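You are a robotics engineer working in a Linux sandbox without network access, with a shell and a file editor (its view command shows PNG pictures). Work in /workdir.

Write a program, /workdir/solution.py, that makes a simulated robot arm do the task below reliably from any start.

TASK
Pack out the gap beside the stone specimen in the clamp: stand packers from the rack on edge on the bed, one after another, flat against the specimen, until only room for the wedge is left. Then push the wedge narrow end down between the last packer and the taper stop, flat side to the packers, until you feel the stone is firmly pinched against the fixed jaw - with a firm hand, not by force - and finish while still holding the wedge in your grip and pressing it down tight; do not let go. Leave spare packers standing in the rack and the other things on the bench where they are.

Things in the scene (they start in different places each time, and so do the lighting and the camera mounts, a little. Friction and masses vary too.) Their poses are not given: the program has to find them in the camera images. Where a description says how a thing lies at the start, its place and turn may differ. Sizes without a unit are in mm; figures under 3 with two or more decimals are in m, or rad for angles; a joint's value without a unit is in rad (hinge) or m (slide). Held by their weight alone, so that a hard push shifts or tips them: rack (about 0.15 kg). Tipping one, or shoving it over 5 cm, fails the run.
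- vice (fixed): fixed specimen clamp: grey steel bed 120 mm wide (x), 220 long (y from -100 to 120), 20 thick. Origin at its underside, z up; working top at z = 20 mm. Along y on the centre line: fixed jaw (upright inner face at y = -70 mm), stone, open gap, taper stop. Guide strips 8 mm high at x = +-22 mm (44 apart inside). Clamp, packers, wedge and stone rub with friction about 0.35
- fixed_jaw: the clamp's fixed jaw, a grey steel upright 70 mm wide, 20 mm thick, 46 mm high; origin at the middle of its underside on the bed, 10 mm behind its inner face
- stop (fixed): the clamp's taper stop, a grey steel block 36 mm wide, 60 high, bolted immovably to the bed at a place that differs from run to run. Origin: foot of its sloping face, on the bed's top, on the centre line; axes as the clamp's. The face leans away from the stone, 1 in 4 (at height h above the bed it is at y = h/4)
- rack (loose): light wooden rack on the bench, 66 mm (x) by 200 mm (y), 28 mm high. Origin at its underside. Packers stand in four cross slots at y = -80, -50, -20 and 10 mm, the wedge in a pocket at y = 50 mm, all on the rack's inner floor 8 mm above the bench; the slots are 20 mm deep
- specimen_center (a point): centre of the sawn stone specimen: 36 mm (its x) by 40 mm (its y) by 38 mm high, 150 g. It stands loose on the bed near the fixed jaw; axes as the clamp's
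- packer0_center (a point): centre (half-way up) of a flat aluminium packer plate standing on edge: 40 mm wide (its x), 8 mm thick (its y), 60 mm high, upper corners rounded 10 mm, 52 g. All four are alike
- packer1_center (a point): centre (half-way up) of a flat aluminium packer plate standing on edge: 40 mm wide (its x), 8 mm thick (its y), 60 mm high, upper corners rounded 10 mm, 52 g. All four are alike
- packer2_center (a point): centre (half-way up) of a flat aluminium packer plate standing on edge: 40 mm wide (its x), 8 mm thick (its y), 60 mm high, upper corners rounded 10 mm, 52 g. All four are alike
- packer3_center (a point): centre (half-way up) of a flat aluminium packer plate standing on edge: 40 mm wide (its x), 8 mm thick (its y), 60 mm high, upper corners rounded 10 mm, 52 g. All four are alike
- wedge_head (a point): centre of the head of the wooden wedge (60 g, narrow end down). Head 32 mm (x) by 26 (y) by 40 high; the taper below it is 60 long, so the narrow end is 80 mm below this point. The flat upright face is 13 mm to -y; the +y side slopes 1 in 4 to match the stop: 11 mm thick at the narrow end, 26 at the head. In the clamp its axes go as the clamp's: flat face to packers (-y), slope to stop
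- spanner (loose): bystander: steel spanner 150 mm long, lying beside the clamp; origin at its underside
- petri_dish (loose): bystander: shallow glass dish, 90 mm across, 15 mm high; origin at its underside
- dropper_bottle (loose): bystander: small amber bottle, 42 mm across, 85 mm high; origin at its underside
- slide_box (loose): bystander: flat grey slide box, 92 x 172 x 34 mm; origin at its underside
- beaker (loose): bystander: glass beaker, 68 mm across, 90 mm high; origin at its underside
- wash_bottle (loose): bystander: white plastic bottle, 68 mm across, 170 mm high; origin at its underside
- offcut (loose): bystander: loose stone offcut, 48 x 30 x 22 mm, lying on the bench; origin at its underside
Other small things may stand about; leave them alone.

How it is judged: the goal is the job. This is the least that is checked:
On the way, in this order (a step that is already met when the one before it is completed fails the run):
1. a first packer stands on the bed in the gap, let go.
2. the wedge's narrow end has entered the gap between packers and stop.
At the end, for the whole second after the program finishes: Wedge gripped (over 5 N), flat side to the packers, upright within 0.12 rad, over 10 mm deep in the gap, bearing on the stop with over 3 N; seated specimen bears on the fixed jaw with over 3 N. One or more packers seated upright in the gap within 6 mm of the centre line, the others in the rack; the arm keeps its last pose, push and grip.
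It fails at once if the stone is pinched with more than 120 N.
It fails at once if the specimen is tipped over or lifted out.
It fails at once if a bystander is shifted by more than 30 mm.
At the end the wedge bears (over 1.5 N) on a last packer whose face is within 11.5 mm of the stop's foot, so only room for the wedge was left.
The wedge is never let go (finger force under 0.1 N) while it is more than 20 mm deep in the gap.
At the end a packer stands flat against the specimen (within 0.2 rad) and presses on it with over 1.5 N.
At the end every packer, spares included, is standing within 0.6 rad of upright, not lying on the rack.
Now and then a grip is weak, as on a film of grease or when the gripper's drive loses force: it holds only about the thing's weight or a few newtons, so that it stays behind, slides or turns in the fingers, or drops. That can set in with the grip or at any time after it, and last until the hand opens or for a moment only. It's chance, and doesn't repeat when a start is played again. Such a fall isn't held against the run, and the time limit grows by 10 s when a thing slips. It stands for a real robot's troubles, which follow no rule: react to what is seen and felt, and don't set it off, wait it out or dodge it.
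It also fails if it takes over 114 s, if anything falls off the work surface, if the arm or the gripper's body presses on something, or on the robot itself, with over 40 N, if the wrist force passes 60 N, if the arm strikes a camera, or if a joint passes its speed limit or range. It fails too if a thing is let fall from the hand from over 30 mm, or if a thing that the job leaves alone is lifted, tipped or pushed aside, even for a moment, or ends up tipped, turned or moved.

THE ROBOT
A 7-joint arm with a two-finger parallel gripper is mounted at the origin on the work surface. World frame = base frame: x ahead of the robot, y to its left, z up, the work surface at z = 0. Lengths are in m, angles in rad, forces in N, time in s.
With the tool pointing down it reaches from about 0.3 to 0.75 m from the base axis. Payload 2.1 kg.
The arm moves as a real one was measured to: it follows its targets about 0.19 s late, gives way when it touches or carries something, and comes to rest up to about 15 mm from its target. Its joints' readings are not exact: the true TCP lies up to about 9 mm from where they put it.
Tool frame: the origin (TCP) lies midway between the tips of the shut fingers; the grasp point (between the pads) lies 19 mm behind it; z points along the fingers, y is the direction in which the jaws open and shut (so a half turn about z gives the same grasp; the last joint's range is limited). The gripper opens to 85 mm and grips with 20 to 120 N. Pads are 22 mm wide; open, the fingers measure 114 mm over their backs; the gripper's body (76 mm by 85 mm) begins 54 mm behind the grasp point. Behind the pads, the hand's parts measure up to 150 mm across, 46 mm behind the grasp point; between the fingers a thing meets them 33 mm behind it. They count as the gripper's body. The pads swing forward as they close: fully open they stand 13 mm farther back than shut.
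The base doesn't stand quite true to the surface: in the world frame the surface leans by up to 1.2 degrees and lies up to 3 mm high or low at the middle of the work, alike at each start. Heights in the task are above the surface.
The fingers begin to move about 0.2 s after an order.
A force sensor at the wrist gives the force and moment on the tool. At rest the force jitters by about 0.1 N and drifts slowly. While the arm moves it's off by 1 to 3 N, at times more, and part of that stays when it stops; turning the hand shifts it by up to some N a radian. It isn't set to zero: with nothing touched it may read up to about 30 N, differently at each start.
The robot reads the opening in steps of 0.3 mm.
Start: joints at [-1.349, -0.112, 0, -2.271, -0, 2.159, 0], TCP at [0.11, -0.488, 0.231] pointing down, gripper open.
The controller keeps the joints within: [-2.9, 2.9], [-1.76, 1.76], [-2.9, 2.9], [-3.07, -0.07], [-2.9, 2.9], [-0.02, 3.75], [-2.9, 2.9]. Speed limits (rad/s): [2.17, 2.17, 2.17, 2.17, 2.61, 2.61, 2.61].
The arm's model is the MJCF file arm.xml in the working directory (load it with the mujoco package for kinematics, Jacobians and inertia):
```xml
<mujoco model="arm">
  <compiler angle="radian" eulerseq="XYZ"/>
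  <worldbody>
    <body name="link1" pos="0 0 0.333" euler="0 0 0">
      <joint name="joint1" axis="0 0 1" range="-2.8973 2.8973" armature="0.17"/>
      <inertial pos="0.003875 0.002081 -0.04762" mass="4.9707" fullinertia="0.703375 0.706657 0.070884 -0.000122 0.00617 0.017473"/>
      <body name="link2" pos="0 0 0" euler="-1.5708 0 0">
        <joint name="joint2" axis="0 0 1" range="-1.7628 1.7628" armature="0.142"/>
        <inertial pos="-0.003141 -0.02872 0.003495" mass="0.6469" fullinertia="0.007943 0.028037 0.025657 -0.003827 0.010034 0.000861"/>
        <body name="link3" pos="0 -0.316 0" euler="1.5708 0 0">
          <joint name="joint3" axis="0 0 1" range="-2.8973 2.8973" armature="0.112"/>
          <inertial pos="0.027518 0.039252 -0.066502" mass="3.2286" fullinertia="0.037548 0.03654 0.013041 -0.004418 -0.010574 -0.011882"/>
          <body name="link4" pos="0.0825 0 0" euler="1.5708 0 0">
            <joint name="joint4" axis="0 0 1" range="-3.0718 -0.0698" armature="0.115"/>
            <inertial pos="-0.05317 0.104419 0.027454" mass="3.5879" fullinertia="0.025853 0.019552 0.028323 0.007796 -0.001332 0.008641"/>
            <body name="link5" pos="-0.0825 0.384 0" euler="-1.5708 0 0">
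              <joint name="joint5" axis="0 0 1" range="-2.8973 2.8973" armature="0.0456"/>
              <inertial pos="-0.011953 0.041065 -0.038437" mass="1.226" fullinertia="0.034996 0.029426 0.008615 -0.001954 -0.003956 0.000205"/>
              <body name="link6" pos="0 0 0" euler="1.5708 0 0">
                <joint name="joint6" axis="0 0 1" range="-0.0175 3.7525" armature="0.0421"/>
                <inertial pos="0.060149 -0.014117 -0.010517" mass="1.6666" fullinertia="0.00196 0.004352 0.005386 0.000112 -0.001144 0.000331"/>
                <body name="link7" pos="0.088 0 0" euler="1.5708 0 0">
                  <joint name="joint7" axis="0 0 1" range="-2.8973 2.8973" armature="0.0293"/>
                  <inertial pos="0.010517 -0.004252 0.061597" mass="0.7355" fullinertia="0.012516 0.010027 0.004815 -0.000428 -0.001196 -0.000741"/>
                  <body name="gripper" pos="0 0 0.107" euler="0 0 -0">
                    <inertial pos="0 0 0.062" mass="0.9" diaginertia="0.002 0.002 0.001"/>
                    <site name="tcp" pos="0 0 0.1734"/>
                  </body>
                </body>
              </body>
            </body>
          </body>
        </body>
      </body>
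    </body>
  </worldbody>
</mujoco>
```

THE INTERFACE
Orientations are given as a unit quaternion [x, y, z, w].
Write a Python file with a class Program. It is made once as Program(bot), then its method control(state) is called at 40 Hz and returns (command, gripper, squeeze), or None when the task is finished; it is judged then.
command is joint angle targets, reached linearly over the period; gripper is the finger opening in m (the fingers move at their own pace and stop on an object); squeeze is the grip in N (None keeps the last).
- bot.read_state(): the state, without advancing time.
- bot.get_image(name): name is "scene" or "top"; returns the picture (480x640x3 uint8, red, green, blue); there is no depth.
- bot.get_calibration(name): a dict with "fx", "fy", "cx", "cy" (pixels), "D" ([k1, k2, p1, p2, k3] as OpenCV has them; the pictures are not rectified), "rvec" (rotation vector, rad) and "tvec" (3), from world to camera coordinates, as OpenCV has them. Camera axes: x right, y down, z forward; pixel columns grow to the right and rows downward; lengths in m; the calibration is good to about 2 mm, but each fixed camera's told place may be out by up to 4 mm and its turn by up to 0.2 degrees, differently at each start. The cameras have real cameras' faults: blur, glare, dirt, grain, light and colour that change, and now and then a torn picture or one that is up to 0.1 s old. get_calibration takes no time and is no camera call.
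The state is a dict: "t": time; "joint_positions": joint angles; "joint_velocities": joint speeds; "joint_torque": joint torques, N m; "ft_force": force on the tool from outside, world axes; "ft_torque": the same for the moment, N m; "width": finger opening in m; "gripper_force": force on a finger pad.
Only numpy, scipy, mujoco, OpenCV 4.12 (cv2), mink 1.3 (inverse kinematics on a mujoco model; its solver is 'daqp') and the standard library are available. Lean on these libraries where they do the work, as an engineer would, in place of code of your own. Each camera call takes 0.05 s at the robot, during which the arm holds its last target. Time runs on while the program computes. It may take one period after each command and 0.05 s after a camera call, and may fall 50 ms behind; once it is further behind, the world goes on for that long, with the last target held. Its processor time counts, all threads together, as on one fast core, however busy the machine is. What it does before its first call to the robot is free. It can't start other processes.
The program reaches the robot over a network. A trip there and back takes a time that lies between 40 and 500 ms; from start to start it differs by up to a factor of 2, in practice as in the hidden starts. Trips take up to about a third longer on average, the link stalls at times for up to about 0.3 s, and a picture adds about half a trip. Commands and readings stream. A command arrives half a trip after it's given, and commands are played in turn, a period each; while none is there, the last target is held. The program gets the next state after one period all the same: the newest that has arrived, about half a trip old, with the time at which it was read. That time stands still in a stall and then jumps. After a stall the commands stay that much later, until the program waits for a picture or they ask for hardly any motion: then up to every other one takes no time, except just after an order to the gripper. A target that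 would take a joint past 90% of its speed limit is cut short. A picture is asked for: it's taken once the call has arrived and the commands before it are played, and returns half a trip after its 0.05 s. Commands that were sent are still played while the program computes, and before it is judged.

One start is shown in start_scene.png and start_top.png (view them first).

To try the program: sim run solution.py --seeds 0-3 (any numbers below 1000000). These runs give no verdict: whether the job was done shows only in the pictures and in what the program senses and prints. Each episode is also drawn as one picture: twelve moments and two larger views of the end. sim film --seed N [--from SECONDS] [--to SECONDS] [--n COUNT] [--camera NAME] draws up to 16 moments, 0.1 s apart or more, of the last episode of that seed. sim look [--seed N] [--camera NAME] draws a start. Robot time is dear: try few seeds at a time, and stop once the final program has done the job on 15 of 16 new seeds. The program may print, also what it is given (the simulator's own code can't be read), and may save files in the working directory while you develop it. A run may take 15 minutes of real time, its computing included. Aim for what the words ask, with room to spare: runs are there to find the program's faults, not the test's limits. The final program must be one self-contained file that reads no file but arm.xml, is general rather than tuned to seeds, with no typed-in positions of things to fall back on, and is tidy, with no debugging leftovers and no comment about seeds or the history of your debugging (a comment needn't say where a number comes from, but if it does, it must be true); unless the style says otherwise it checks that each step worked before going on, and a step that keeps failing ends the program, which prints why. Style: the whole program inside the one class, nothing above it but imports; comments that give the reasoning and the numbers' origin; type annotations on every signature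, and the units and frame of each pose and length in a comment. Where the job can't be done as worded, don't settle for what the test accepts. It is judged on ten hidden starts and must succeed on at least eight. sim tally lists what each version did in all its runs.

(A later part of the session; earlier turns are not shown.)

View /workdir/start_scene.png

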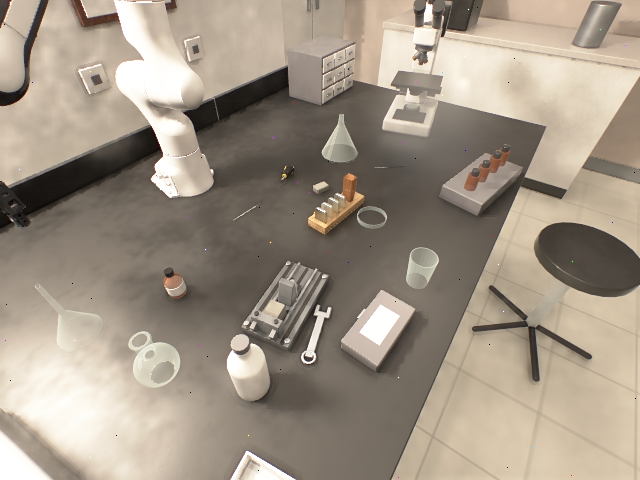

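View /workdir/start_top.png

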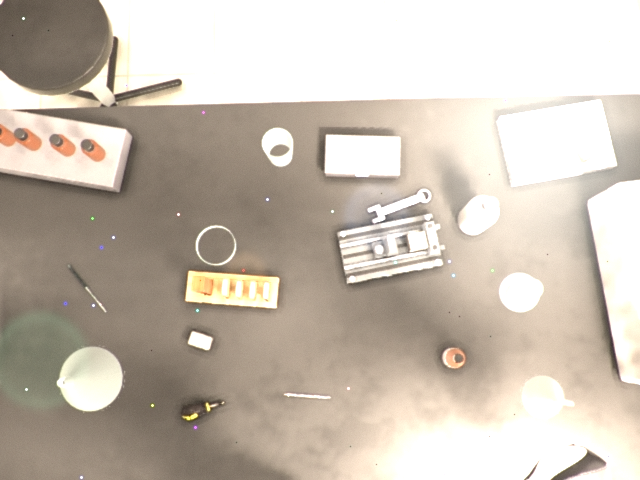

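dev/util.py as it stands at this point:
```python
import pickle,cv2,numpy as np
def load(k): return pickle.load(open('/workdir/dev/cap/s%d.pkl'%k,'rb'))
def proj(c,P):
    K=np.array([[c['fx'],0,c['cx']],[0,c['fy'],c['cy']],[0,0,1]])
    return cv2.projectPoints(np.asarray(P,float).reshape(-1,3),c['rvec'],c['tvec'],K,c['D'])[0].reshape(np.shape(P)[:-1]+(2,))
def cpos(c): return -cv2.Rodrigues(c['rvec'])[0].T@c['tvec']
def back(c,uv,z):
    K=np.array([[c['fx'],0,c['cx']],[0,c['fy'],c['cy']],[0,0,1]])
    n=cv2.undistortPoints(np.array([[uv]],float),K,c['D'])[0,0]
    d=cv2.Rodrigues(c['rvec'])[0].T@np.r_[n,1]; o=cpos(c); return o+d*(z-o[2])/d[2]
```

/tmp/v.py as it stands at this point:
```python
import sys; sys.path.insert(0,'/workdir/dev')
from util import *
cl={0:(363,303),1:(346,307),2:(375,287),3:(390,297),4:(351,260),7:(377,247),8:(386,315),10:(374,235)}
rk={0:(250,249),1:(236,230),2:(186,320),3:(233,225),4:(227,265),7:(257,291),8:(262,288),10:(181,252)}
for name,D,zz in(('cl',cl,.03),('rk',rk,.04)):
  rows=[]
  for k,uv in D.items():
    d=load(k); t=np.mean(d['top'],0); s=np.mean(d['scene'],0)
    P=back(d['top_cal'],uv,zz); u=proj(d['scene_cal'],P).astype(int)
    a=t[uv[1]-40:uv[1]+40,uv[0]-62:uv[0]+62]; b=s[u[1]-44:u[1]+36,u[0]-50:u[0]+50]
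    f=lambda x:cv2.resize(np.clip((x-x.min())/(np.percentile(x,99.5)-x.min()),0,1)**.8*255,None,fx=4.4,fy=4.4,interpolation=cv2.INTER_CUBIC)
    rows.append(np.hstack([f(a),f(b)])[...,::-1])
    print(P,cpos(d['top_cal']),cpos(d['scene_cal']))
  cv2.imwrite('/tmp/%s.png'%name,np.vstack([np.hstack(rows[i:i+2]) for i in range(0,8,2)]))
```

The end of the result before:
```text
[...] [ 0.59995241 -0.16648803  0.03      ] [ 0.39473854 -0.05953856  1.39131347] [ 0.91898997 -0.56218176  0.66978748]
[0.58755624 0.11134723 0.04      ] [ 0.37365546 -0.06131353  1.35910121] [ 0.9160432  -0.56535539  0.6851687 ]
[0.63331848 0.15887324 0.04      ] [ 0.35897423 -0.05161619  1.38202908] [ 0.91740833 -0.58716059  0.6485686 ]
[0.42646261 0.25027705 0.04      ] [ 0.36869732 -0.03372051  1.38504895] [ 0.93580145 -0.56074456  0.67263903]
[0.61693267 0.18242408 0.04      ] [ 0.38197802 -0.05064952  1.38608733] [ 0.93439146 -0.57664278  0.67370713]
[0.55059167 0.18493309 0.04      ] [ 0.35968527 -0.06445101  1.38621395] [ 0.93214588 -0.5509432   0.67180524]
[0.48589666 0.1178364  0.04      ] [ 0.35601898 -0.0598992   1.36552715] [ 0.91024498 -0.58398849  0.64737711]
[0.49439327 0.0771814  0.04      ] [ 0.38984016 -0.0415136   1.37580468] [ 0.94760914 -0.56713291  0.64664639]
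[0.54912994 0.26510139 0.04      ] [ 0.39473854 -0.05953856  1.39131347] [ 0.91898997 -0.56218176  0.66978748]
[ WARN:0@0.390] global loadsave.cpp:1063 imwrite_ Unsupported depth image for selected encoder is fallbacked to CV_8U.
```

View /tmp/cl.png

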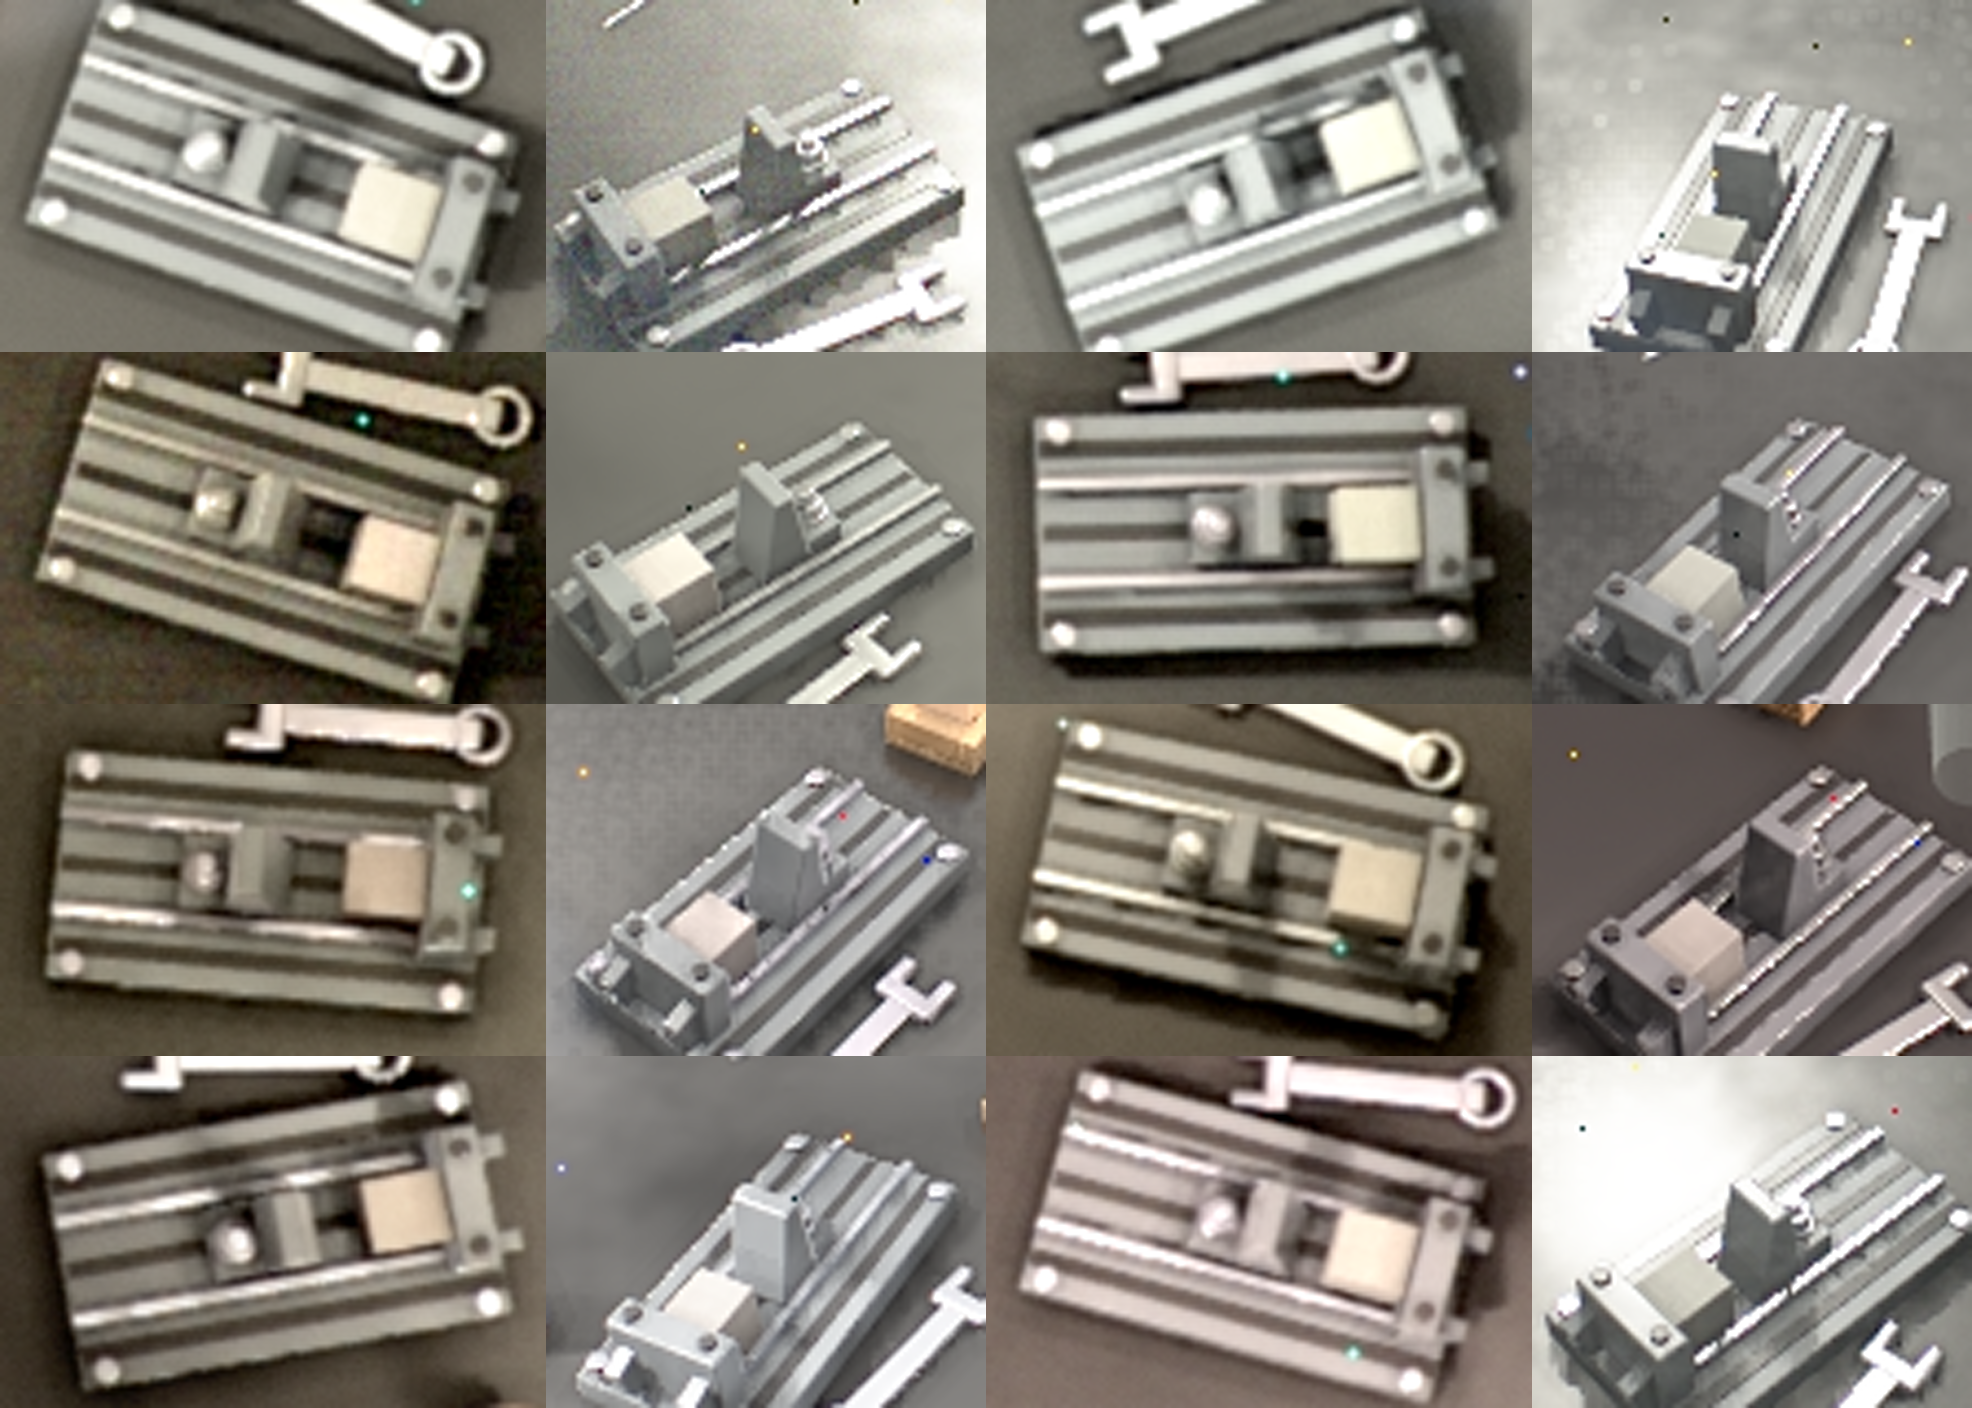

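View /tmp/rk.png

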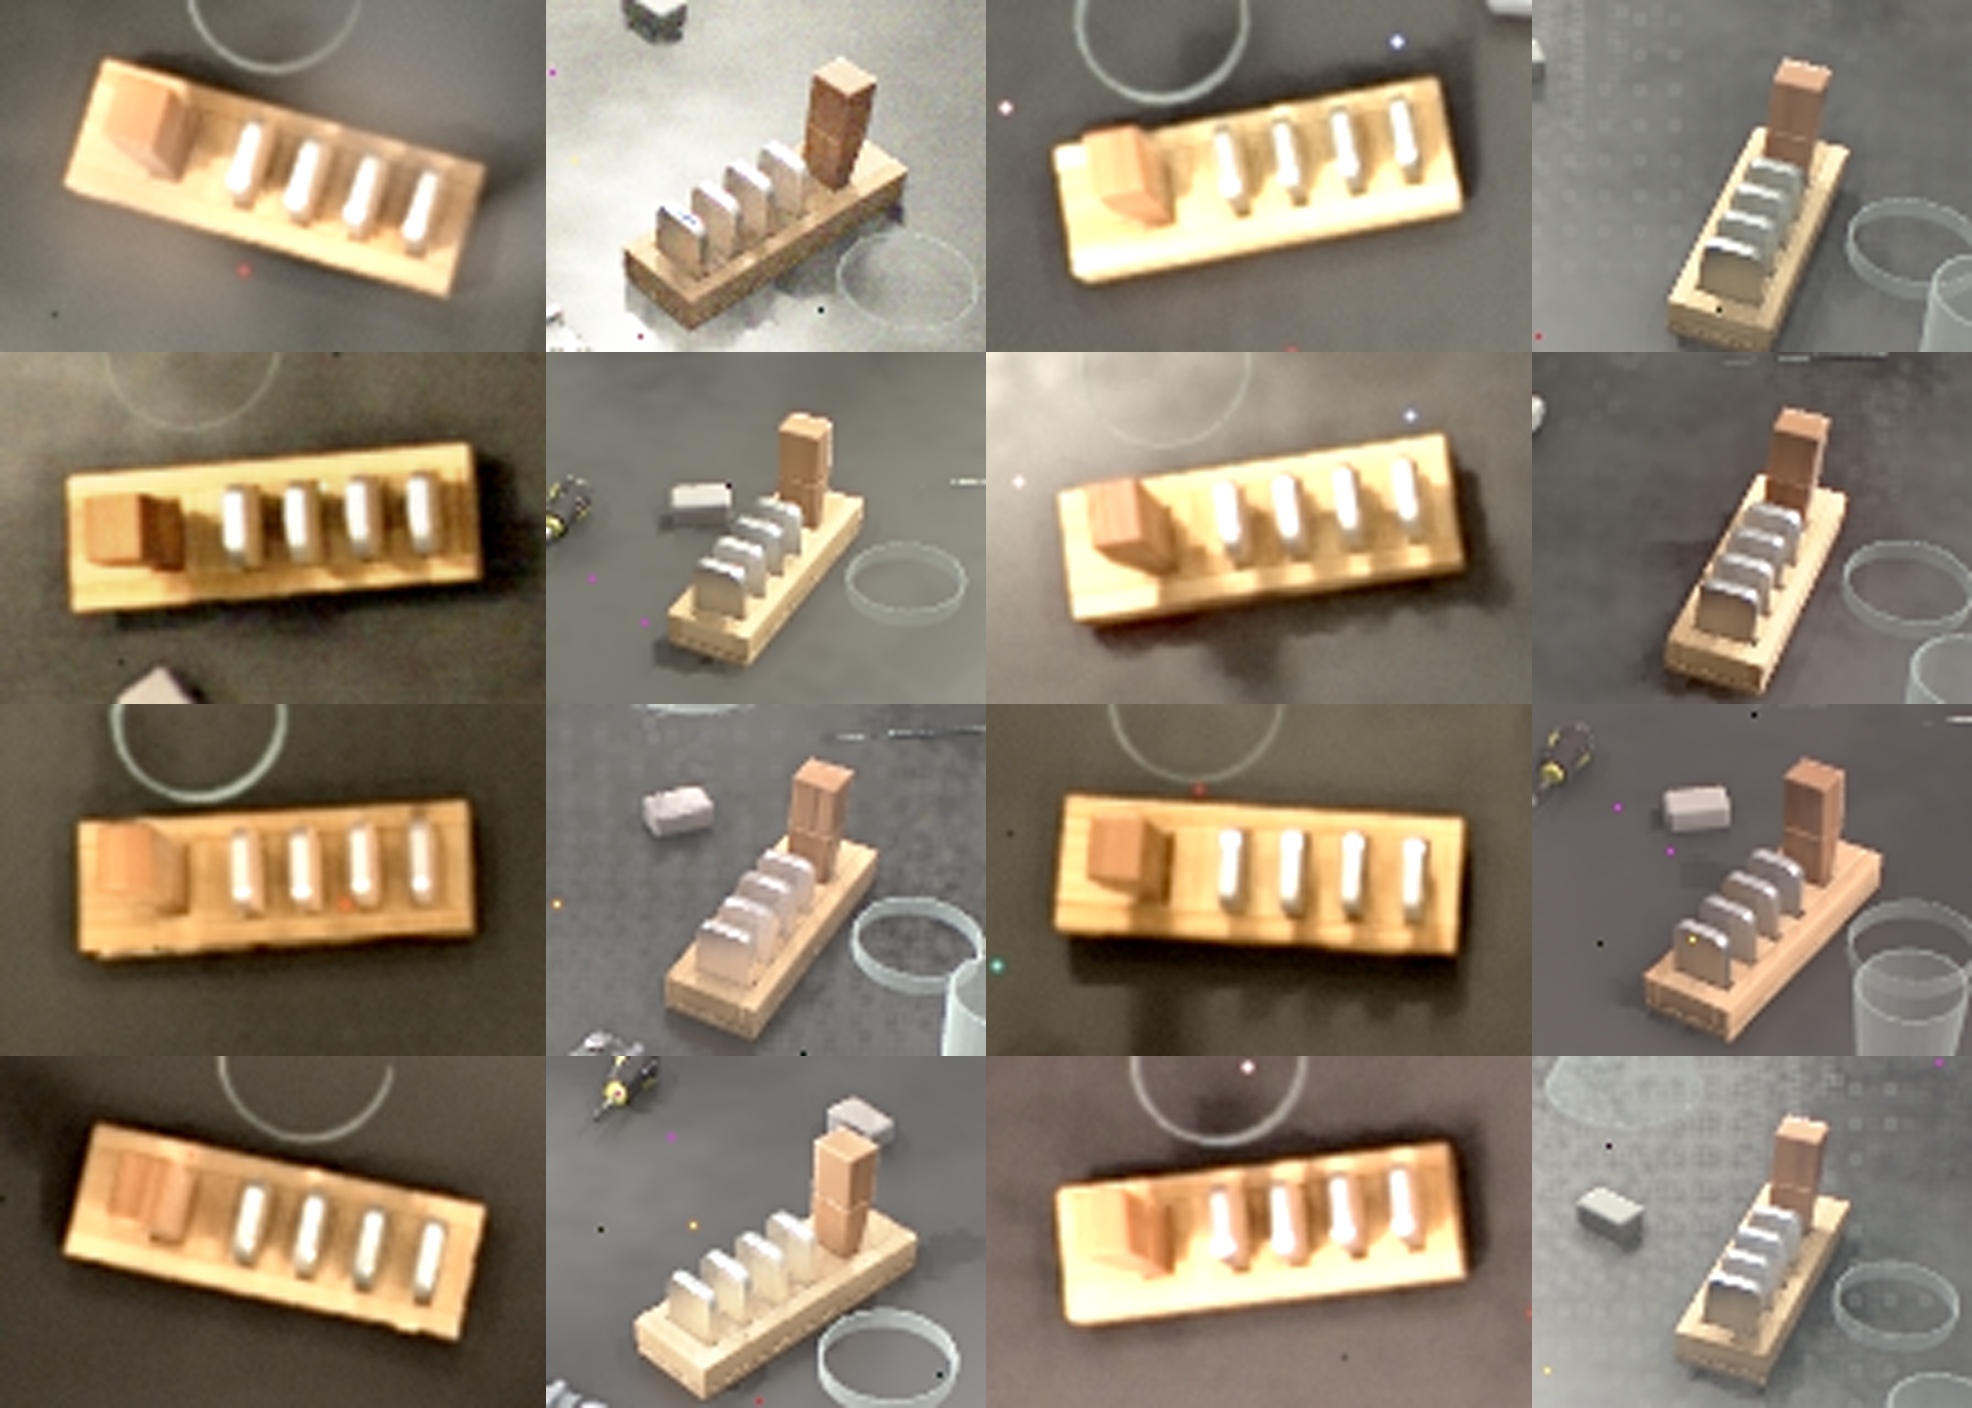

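```bash
cd /workdir; cat > dev/vis.py <<'E'
import numpy as np, cv2, time
from util import *
from scipy.spatial.transform import Rotation as Rot
cv2.setNumThreads(1)
G=dict(bx=51,by0=-90,by1=110,br=5.5,bh=24,gx=39,gw=4,cw=4,s0=22,s1=28,sy0=-70,sy1=120,st=28,sb=30,fy=58,fh=12,fw=17,oy=44,orr=8,oh=24,jx=24,jr=4,lx=22,lw=4,lh=24,ly=-100,
       ry0=-100,ry1=100,wy=50,slope=[0,0],z0=0)
def prism(lo,hi):
    lo=np.array(lo,float);hi=np.array(hi,float);n=len(lo)
    return [hi]+[np.array([lo[i],lo[(i+1)%n],hi[(i+1)%n],hi[i]]) for i in range(n)]
def rect(x0,x1,y0,y1,z): return np.array([[x0,y0,z],[x1,y0,z],[x1,y1,z],[x0,y1,z]],float)
def box(x0,x1,y0,y1,z0,z1): return prism(rect(x0,x1,y0,y1,z0),rect(x0,x1,y0,y1,z1))
def disc(x,y,z,r):
    a=np.arange(8)*np.pi/4; return np.c_[x+r*np.cos(a),y+r*np.sin(a),np.full(8,z)]
def clamp(e,g=G):
    ys,sx,sy=e
    F=box(-60,60,-100,120,0,20)
    F+=[rect(x-w,x+w,-100,120,20) for x,w in((-g['gx'],g['gw']),(0,g['cw']),(g['gx'],g['gw']))]
    F+=[disc(s*g['bx'],y,g['bh'],g['br']) for s in(-1,1) for y in(g['by0'],g['by1'])]
    F+=box(-g['s1'],-22,g['sy0'],g['sy1'],20,28)+box(22,g['s1'],g['sy0'],g['sy1'],20,28)
    F+=box(-g['fw'],g['fw'],ys+20,ys+g['fy'],20,20+g['fh'])+[disc(0,ys+g['oy'],20+g['oh'],g['orr'])]
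    F+=prism(rect(-18,18,ys,ys+g['sb'],20),rect(-18,18,ys+15,ys+g['st'],80))
    F+=box(sx-18,sx+18,sy-20,sy+20,20,58)
    F+=box(-35,35,-90,-70,20,66)+[disc(s*g['jx'],-80,66,g['jr']) for s in(-1,1)]
    return F
def rack(e,g=G):
    F=box(-33,33,g['ry0'],g['ry1'],0,28); w=e[0]
    F+=prism(rect(-16,16,w-13,w+3,28),rect(-16,16,w-13,w+13,68))[1:]+box(-16,16,w-13,w+13,68,108)
    for y in(10,-20,-50,-80):
        F+=box(-20,20,y-4,y+4,28,61)[1:]+prism(rect(-20,20,y-4,y+4,61),rect(-13,13,y-4,y+4,68))
    return F
def world(P,p,g=G):
    c,s=np.cos(p[2]),np.sin(p[2]); x=p[0]+c*P[...,0]-s*P[...,1]; y=p[1]+s*P[...,0]+c*P[...,1]
    a,b=g['slope']; h=P[...,2]
    return np.stack([x-a*h,y-b*h,h+g['z0']+a*(x-500)+b*y],-1)/1000
def pj(c,W):
    Q=W@cv2.Rodrigues(c['rvec'])[0].T+c['tvec']; n=Q[...,:2]/Q[...,2:]; r=(n*n).sum(-1,keepdims=True)
    return n*(1+c['D'][0]*r+c['D'][1]*r*r)*[c['fx'],c['fy']]+[c['cx'],c['cy']]
S=4
def labels(c,F,p,org,shape,g=G):
    uv=pj(c,world(np.vstack(F),p,g)); q=np.round(((uv-org+.5)*S-.5)*16).astype(np.int32)
    L=np.zeros((shape[0]*S,shape[1]*S),np.uint8); i=0
    for k,f in enumerate(F):
        a=q[i:i+len(f)]; i+=len(f)
        if cv2.contourArea(a,True)<0: cv2.fillConvexPoly(L,a,k+1,8,4)
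    return L
def hp(a,sig): return cv2.GaussianBlur(a,(0,0),sig)-cv2.GaussianBlur(a,(0,0),4)
def fit(img,c,model,p,its=8,g=G,sig=.8,free=None,ret=False):
    p=np.array(p,float); uv=pj(c,world(np.vstack(model(p[3:],g)),p,g))
    org=np.maximum(uv.min(0).astype(int)-7,0); end=np.minimum(uv.max(0).astype(int)+8,[640,480])
    I=img[org[1]:end[1],org[0]:end[0]]; sh=I.shape[:2]; n=sh[0]*sh[1]
    Y=hp(I,.5).reshape(n,3); pix=(np.arange(sh[0]*S)[:,None]//S*sh[1]+np.arange(sh[1]*S)//S)
    st=np.array([.7,.7,.008]+[.7]*(len(p)-3)); free=list(range(len(p))) if free is None else free
    for it in range(its):
        F=model(p[3:],g); L=labels(c,F,p,org,sh,g); K=len(F)+1
        A=np.bincount((pix*K+L).ravel(),minlength=n*K).reshape(*sh,K).astype(np.float32)/S**2
        m=cv2.dilate((A[...,0]<.99).astype(np.uint8),np.ones((5,5),np.uint8)).ravel()>0
        A=hp(A,sig).reshape(n,K)[m]; y=Y[m]
        C=np.linalg.solve(A.T@A+.02*np.eye(K),A.T@y).astype(np.float32); r=y-A@C
        e=np.linalg.norm(r,axis=1); w=1/np.sqrt(1+(e/(2*np.median(e)))**2)
        lut=np.zeros((256,1,3),np.float32); lut[:K,0]=C
        def ren(pp): return hp(cv2.resize(cv2.LUT(cv2.merge([labels(c,model(pp[3:],g),pp,org,sh,g)]*3),lut),sh[::-1],interpolation=cv2.INTER_AREA),sig).reshape(n,3)[m]
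        J=np.stack([(ren(p+np.eye(len(p))[i]*st[i])-ren(p-np.eye(len(p))[i]*st[i]))/2*w[:,None] for i in free],-1).reshape(-1,len(free))
        d=np.linalg.solve(J.T@J+1e-3*np.eye(len(free)),J.T@(r*w[:,None]).ravel()); p[free]+=np.clip(1.3*d,-4,4)*st[free]
    q=1-(r**2).sum()/(y**2).sum()
    if ret: return p,q,L,org,I
    return p,q
def rectify(img,c,p,z,xs,ys,g=G):
    X,Y=np.meshgrid(xs,ys); uv=pj(c,world(np.stack([X,Y,np.full_like(X,z)],-1),p,g)).astype(np.float32)
    return cv2.remap(img,uv[...,0],uv[...,1],cv2.INTER_CUBIC)
def prep(ims):
    a=np.mean(ims,0).astype(np.float32); m=cv2.medianBlur(a,3); bad=np.abs(a-m).max(2)>60; a[bad]=m[bad]; return a
E
cat > /tmp/v.py <<'E'
import sys; sys.path.insert(0,'/workdir/dev')
from vis import *
cl={0:(363,303,-.31),1:(346,307,.31),2:(375,287,-.27),3:(390,297,0),4:(351,260,-.05),7:(377,247,-.19),8:(386,315,.17),10:(374,235,-.25)}
acc=[]
for k,(u,v,a) in cl.items():
    d=load(k); t=prep(d['top']); P=back(d['top_cal'],(u,v),.02)*1000
    best=max((fit(t,d['top_cal'],clamp,[P[0],P[1]-10,a,ys,0,-49],8) for ys in(-12,-4,4)),key=lambda x:x[1])
    p=best[0]
    s=fit(prep(d['scene']),d['scene_cal'],clamp,p,14)
    print(k,p.round(3),round(best[1],2),(s[0]-p).round(3),round(s[1],2))
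    r=[rectify(t,d['top_cal'],p,20,np.arange(-70,70,.25),np.arange(130,-115,-.25)),rectify(prep(d['scene']),d['scene_cal'],s[0],20,np.arange(-70,70,.25),np.arange(130,-115,-.25))]
    r=np.hstack([x/x.mean()*120 for x in r]); acc.append(r)
cv2.imwrite('/tmp/a.png',np.clip(np.mean(acc,0),0,255).astype(np.uint8)[...,::-1])
E
time python /tmp/v.py
```

View /tmp/a.png

```text
0 [ 4.68390e+02 -1.45595e+02 -3.43000e-01  8.04000e-01  7.00000e-01
 -5.01370e+01] 0.57 [-6.595 -1.161 -0.009 -0.889 -2.467  0.951] 0.39
1 [ 4.53671e+02 -9.28060e+01  3.14000e-01 -9.33500e+00  3.61000e-01
 -4.96700e+01] 0.68 [ 2.1550e+00  5.7450e+00  2.0000e-03 -1.5912e+01 -7.4000e-02 -1.7139e+01] 0.49
2 [ 5.09154e+02 -1.76632e+02 -2.86000e-01  2.03900e+00 -5.60000e-02
 -4.74120e+01] 0.52 [-7.137 -0.262  0.012 -4.786 -1.276 -2.411] 0.63
3 [ 4.64414e+02 -1.79976e+02  4.80000e-02 -1.33190e+01 -9.63000e-01
 -4.84720e+01] 0.67 [ 3.532  0.998  0.013 -0.578 -0.93  -0.949] 0.58
4 [ 5.66452e+02 -9.97300e+01 -7.70000e-02 -9.39000e-01  1.60000e-01
 -4.79390e+01] 0.67 [ 3.892  0.094  0.013  0.006 -0.824 -0.903] 0.56
7 [ 5.94359e+02 -1.51321e+02 -1.91000e-01  4.30000e-02  2.10800e+00
 -4.86500e+01] 0.67 [-1.734e+00  1.299e+00 -5.000e-03 -1.130e-01  5.761e+00 -1.640e+00] 0.44
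8 [ 4.44595e+02 -2.09637e+02  2.01000e-01 -9.98100e+00 -7.49000e-01
 -4.97840e+01] 0.71 [-5.2160e+00  1.2900e+00  4.0000e-03  1.0798e+01 -1.0420e+00 -5.9330e+00] 0.4
10 [ 6.02440e+02 -1.74374e+02 -2.49000e-01 -1.48880e+01 -1.18600e+00
 -5.07400e+01] 0.51 [1.359e+00 1.683e+00 1.000e-03 7.990e-01 2.400e+00 1.102e+00] 0.66

real	0m10.129s
user	0m10.204s
sys	0m0.388s
```

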